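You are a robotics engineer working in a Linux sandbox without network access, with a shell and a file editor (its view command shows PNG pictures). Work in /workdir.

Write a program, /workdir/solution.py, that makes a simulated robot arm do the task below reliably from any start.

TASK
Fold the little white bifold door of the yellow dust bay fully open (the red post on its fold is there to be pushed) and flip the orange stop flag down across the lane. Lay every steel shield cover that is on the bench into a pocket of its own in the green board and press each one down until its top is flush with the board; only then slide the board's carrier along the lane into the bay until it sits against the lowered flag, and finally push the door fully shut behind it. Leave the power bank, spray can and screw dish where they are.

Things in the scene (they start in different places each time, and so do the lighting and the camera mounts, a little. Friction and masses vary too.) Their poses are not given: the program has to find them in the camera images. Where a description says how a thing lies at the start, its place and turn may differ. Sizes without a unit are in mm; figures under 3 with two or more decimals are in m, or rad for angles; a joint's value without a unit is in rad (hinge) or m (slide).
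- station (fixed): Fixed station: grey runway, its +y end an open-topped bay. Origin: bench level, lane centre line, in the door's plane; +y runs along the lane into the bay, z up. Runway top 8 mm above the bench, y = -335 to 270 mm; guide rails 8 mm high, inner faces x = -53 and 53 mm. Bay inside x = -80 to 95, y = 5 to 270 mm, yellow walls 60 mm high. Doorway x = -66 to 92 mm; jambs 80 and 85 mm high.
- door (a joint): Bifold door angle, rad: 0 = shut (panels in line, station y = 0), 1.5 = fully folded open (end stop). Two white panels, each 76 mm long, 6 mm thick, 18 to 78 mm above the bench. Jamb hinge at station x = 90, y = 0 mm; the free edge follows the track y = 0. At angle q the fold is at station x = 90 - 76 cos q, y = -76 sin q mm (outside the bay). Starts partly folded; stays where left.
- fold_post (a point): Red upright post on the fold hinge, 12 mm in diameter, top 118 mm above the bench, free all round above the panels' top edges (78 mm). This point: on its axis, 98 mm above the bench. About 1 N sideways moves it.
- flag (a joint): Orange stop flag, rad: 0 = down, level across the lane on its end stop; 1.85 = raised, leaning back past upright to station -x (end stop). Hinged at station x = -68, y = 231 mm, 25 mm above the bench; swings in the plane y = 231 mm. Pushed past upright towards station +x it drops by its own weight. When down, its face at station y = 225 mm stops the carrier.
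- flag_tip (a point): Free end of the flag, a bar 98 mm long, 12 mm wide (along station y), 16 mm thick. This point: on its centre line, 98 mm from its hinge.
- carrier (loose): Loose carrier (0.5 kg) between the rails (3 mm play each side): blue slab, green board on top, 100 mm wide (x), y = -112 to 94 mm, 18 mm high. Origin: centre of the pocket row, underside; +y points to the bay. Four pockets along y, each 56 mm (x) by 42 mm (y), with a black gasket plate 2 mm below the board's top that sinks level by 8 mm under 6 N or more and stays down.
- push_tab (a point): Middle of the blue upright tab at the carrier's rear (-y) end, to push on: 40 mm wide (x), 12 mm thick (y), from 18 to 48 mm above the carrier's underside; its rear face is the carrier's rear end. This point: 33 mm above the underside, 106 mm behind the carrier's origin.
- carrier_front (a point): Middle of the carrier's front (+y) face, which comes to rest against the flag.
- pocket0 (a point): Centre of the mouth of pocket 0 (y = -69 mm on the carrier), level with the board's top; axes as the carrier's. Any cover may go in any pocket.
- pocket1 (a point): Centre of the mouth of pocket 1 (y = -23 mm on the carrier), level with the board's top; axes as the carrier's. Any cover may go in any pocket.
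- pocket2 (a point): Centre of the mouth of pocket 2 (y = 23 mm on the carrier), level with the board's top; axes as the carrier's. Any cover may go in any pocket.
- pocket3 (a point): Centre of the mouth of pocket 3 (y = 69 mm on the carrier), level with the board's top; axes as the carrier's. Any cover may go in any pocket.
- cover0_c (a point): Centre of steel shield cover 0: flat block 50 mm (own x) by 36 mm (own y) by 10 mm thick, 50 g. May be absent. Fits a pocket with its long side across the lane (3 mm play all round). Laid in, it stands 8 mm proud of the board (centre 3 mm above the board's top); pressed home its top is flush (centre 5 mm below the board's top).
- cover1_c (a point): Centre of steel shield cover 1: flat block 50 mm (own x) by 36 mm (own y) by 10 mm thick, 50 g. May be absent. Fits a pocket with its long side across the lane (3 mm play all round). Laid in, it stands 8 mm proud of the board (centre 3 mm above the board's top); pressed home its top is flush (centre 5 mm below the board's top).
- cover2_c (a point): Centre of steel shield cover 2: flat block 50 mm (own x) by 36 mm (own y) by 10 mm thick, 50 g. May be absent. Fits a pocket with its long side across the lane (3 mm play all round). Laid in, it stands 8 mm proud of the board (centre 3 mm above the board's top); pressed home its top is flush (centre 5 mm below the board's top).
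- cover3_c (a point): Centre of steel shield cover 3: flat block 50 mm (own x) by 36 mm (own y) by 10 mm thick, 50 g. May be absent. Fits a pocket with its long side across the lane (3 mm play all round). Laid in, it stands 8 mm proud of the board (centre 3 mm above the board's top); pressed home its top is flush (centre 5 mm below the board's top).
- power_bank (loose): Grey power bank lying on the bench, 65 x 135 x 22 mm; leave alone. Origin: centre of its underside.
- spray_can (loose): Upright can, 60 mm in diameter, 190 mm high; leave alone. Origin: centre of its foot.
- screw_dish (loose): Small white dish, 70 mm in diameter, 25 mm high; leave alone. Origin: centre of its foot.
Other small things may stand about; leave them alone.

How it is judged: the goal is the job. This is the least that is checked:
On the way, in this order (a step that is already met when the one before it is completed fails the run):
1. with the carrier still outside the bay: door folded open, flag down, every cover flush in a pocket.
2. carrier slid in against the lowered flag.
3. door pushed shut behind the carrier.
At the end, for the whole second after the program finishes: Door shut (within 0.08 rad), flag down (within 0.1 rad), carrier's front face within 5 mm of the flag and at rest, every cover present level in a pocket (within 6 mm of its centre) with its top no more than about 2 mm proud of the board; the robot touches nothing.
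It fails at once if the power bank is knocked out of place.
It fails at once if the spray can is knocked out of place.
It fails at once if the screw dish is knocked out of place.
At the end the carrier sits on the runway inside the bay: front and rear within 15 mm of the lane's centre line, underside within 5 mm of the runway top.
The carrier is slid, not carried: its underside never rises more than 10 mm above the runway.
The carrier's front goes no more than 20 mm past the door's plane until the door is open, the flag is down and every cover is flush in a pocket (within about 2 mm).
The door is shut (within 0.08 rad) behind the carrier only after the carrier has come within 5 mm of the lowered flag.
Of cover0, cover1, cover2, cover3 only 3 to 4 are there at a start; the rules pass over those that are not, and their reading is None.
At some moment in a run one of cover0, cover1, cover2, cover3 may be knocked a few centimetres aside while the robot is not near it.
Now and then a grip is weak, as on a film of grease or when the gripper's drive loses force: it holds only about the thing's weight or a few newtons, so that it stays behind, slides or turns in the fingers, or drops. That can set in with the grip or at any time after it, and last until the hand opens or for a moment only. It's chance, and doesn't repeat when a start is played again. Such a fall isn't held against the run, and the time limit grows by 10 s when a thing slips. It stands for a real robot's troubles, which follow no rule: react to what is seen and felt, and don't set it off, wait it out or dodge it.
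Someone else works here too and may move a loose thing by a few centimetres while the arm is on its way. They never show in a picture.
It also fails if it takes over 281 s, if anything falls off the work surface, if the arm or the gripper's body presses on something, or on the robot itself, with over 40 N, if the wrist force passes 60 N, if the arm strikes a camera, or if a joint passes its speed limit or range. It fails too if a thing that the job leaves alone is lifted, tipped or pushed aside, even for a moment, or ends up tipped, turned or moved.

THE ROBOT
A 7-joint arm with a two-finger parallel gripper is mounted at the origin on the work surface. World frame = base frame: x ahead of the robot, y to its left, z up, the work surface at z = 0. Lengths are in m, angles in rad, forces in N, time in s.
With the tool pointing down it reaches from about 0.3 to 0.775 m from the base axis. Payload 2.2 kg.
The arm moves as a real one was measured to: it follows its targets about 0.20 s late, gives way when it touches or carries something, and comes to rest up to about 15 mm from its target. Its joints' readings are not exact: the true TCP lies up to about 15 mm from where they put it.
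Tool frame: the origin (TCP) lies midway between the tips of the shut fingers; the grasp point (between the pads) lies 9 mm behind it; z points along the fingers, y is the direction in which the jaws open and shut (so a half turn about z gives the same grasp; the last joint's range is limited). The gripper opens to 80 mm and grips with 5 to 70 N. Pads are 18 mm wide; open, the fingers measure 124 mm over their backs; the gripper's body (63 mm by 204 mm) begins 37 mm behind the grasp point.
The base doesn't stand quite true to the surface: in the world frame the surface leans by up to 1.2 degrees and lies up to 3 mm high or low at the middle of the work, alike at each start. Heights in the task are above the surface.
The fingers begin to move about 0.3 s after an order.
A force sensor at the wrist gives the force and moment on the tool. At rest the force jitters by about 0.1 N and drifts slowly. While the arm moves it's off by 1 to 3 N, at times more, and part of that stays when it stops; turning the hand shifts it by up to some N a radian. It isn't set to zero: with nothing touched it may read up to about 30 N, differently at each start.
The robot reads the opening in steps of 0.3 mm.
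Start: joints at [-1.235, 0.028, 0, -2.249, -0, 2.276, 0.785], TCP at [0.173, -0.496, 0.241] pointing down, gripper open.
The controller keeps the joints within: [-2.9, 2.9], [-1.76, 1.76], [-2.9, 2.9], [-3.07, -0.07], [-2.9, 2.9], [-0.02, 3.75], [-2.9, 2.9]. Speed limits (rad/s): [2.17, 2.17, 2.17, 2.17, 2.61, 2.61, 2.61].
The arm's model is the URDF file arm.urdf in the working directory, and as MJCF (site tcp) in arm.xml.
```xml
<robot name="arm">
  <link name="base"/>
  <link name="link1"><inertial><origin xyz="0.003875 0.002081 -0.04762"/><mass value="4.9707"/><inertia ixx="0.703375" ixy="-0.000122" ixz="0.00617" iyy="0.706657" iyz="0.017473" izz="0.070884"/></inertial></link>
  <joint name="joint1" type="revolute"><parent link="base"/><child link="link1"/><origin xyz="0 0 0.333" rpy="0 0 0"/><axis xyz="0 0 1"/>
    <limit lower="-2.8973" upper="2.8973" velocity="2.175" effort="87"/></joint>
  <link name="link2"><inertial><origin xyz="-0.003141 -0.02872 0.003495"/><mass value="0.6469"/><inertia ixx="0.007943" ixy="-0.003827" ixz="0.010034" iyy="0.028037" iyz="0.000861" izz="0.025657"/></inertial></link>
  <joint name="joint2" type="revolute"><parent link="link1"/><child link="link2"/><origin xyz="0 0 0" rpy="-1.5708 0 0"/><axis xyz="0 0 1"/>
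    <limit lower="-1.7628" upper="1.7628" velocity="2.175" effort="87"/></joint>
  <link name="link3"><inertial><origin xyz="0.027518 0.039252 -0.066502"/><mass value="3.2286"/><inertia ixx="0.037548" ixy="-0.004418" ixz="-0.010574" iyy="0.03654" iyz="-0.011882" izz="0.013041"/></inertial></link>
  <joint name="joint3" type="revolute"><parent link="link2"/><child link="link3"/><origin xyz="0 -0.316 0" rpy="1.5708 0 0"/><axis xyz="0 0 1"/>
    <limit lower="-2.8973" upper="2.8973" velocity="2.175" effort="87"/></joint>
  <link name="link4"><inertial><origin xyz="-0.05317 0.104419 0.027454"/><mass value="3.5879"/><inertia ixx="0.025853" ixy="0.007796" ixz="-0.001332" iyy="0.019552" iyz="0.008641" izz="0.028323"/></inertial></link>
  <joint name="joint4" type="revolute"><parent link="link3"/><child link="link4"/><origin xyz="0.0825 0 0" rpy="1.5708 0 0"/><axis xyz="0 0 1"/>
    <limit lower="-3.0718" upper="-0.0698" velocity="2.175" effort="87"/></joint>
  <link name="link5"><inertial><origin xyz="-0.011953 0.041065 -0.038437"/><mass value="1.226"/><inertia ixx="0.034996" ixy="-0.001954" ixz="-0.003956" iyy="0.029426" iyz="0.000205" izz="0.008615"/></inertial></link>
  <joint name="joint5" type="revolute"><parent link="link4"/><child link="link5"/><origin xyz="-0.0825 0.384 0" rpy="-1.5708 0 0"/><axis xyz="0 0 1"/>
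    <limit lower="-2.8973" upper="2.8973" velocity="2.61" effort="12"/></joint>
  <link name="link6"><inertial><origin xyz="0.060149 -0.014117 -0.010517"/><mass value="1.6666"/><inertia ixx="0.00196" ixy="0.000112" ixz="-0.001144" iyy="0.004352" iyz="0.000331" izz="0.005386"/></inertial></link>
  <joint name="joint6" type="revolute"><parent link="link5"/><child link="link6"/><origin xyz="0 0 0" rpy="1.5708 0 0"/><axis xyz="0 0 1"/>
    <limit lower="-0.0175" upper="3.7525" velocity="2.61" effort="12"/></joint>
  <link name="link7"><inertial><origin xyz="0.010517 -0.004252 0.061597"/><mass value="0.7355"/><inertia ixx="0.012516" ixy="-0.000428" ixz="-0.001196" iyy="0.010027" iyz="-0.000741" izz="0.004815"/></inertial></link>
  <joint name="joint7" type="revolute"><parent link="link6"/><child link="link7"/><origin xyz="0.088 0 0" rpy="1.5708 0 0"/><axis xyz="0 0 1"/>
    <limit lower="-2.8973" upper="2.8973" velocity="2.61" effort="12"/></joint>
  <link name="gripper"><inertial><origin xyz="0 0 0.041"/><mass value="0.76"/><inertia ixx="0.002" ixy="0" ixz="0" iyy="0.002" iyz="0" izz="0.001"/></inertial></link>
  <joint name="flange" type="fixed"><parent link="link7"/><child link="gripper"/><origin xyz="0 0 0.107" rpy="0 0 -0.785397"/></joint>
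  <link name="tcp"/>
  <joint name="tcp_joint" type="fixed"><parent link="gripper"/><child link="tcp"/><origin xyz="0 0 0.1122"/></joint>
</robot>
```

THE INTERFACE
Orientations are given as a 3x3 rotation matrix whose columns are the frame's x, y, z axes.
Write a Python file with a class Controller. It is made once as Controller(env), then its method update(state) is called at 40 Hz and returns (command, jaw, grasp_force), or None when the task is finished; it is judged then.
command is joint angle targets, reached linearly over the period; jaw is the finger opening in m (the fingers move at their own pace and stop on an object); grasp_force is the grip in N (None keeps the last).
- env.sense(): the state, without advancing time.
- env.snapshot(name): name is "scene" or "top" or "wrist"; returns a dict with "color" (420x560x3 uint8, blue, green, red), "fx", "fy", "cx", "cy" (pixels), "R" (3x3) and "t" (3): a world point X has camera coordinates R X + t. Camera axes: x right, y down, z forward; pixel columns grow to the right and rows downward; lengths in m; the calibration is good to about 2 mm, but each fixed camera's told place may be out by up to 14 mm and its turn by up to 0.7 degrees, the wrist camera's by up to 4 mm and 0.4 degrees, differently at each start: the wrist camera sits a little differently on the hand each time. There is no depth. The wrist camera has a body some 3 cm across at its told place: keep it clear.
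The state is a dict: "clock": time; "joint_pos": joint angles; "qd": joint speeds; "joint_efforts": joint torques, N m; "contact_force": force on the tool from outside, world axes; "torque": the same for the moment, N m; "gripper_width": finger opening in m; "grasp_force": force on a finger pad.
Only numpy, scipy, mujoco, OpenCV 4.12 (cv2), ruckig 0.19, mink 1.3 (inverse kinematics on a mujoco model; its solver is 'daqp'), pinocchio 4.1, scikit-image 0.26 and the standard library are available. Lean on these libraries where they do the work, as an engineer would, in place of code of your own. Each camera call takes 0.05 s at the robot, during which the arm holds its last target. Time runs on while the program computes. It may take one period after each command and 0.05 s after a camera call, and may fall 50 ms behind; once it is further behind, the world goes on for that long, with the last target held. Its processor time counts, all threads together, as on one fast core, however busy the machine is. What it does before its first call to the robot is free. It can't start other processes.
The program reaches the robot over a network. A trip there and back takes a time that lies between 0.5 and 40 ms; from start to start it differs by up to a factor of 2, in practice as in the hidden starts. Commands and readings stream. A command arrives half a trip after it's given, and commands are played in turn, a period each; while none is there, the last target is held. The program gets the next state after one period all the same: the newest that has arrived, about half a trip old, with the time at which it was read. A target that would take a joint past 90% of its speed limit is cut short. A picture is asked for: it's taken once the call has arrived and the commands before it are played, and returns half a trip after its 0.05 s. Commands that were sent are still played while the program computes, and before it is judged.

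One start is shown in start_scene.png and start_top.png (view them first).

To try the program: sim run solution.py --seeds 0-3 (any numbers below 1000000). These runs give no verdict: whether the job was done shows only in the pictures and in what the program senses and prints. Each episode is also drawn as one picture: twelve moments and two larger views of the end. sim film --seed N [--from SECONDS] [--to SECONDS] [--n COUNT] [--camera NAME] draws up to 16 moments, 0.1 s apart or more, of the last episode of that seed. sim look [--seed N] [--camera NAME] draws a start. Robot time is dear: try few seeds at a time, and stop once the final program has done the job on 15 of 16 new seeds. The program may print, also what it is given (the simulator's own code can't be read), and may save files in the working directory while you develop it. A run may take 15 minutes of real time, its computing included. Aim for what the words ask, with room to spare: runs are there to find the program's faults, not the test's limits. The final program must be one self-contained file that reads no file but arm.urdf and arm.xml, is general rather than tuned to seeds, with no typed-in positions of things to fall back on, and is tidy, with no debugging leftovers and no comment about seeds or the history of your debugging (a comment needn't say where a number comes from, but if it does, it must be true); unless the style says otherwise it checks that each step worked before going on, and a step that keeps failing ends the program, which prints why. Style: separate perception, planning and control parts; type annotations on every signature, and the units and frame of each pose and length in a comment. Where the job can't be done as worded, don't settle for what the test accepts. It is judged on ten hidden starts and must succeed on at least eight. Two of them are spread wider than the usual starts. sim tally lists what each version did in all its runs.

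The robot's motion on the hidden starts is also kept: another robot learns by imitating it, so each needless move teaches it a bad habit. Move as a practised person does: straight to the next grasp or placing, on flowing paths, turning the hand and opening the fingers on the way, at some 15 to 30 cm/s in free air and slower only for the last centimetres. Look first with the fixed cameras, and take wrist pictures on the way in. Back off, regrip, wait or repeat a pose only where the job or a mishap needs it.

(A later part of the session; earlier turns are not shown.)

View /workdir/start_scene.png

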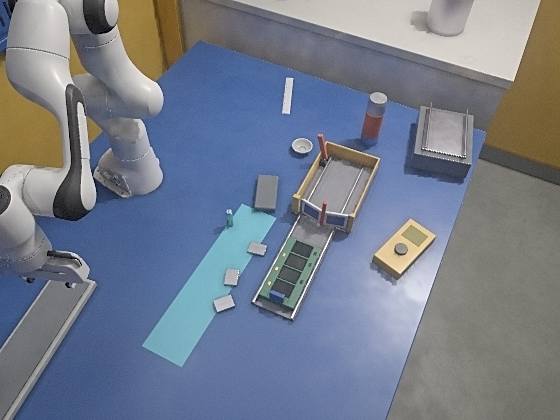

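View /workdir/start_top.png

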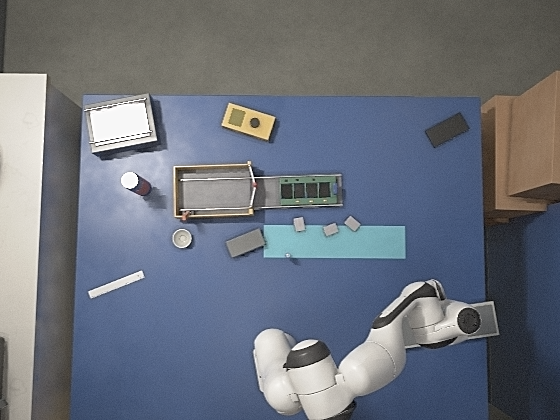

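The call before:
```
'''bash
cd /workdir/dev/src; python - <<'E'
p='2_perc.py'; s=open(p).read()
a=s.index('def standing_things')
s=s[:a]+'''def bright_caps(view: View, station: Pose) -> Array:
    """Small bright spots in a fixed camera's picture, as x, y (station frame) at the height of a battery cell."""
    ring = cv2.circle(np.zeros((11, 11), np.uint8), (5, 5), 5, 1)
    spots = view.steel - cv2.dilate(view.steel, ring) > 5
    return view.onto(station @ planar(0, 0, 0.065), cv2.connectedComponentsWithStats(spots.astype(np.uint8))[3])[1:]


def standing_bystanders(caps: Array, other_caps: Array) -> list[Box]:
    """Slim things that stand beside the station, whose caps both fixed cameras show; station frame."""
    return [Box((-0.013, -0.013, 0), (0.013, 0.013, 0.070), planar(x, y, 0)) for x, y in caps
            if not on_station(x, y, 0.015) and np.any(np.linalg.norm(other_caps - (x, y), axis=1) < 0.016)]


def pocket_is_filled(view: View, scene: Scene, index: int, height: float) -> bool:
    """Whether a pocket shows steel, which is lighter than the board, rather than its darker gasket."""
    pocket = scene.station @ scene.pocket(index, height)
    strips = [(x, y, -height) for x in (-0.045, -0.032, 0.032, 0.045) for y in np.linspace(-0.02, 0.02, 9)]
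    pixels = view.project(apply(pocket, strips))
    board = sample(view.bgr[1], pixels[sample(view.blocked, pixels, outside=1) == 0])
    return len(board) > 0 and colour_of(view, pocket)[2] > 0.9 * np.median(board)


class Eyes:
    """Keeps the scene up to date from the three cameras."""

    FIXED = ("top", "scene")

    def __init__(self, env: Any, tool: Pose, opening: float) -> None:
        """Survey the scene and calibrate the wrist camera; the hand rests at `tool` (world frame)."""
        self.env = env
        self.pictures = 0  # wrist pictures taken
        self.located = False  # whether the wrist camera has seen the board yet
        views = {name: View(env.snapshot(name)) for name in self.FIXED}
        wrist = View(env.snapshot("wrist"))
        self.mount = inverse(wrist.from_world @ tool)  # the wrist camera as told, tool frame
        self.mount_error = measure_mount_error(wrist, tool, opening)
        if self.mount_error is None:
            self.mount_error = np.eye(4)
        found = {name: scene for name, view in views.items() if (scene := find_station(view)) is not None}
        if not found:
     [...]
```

```text
0 0.7 [2.36 1.54 1.05 1.29 0.7  0.67] [5.77 2.93 1.8  2.81 1.25 1.29]
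0 1 [1.68 0.92 0.72 0.75 0.45 0.32] [3.6  1.77 1.58 1.66 0.79 0.71]
0 1.3 [1.86 1.54 0.76 0.27 0.21 0.7 ] [3.6  3.68 1.54 0.72 0.63 1.52]
0.03 0.7 [3.19 1.39 1.24 1.39 0.97 1.19] [7.07 2.54 2.24 3.79 1.99 2.04]
0.03 1 [1.96 1.06 0.66 0.77 0.62 0.62] [4.08 1.86 1.44 1.78 1.18 1.21]
0.03 1.3 [1.6  1.23 0.64 0.44 0.39 0.39] [3.99 3.63 1.58 0.94 0.64 0.91]
13.14674162864685
```

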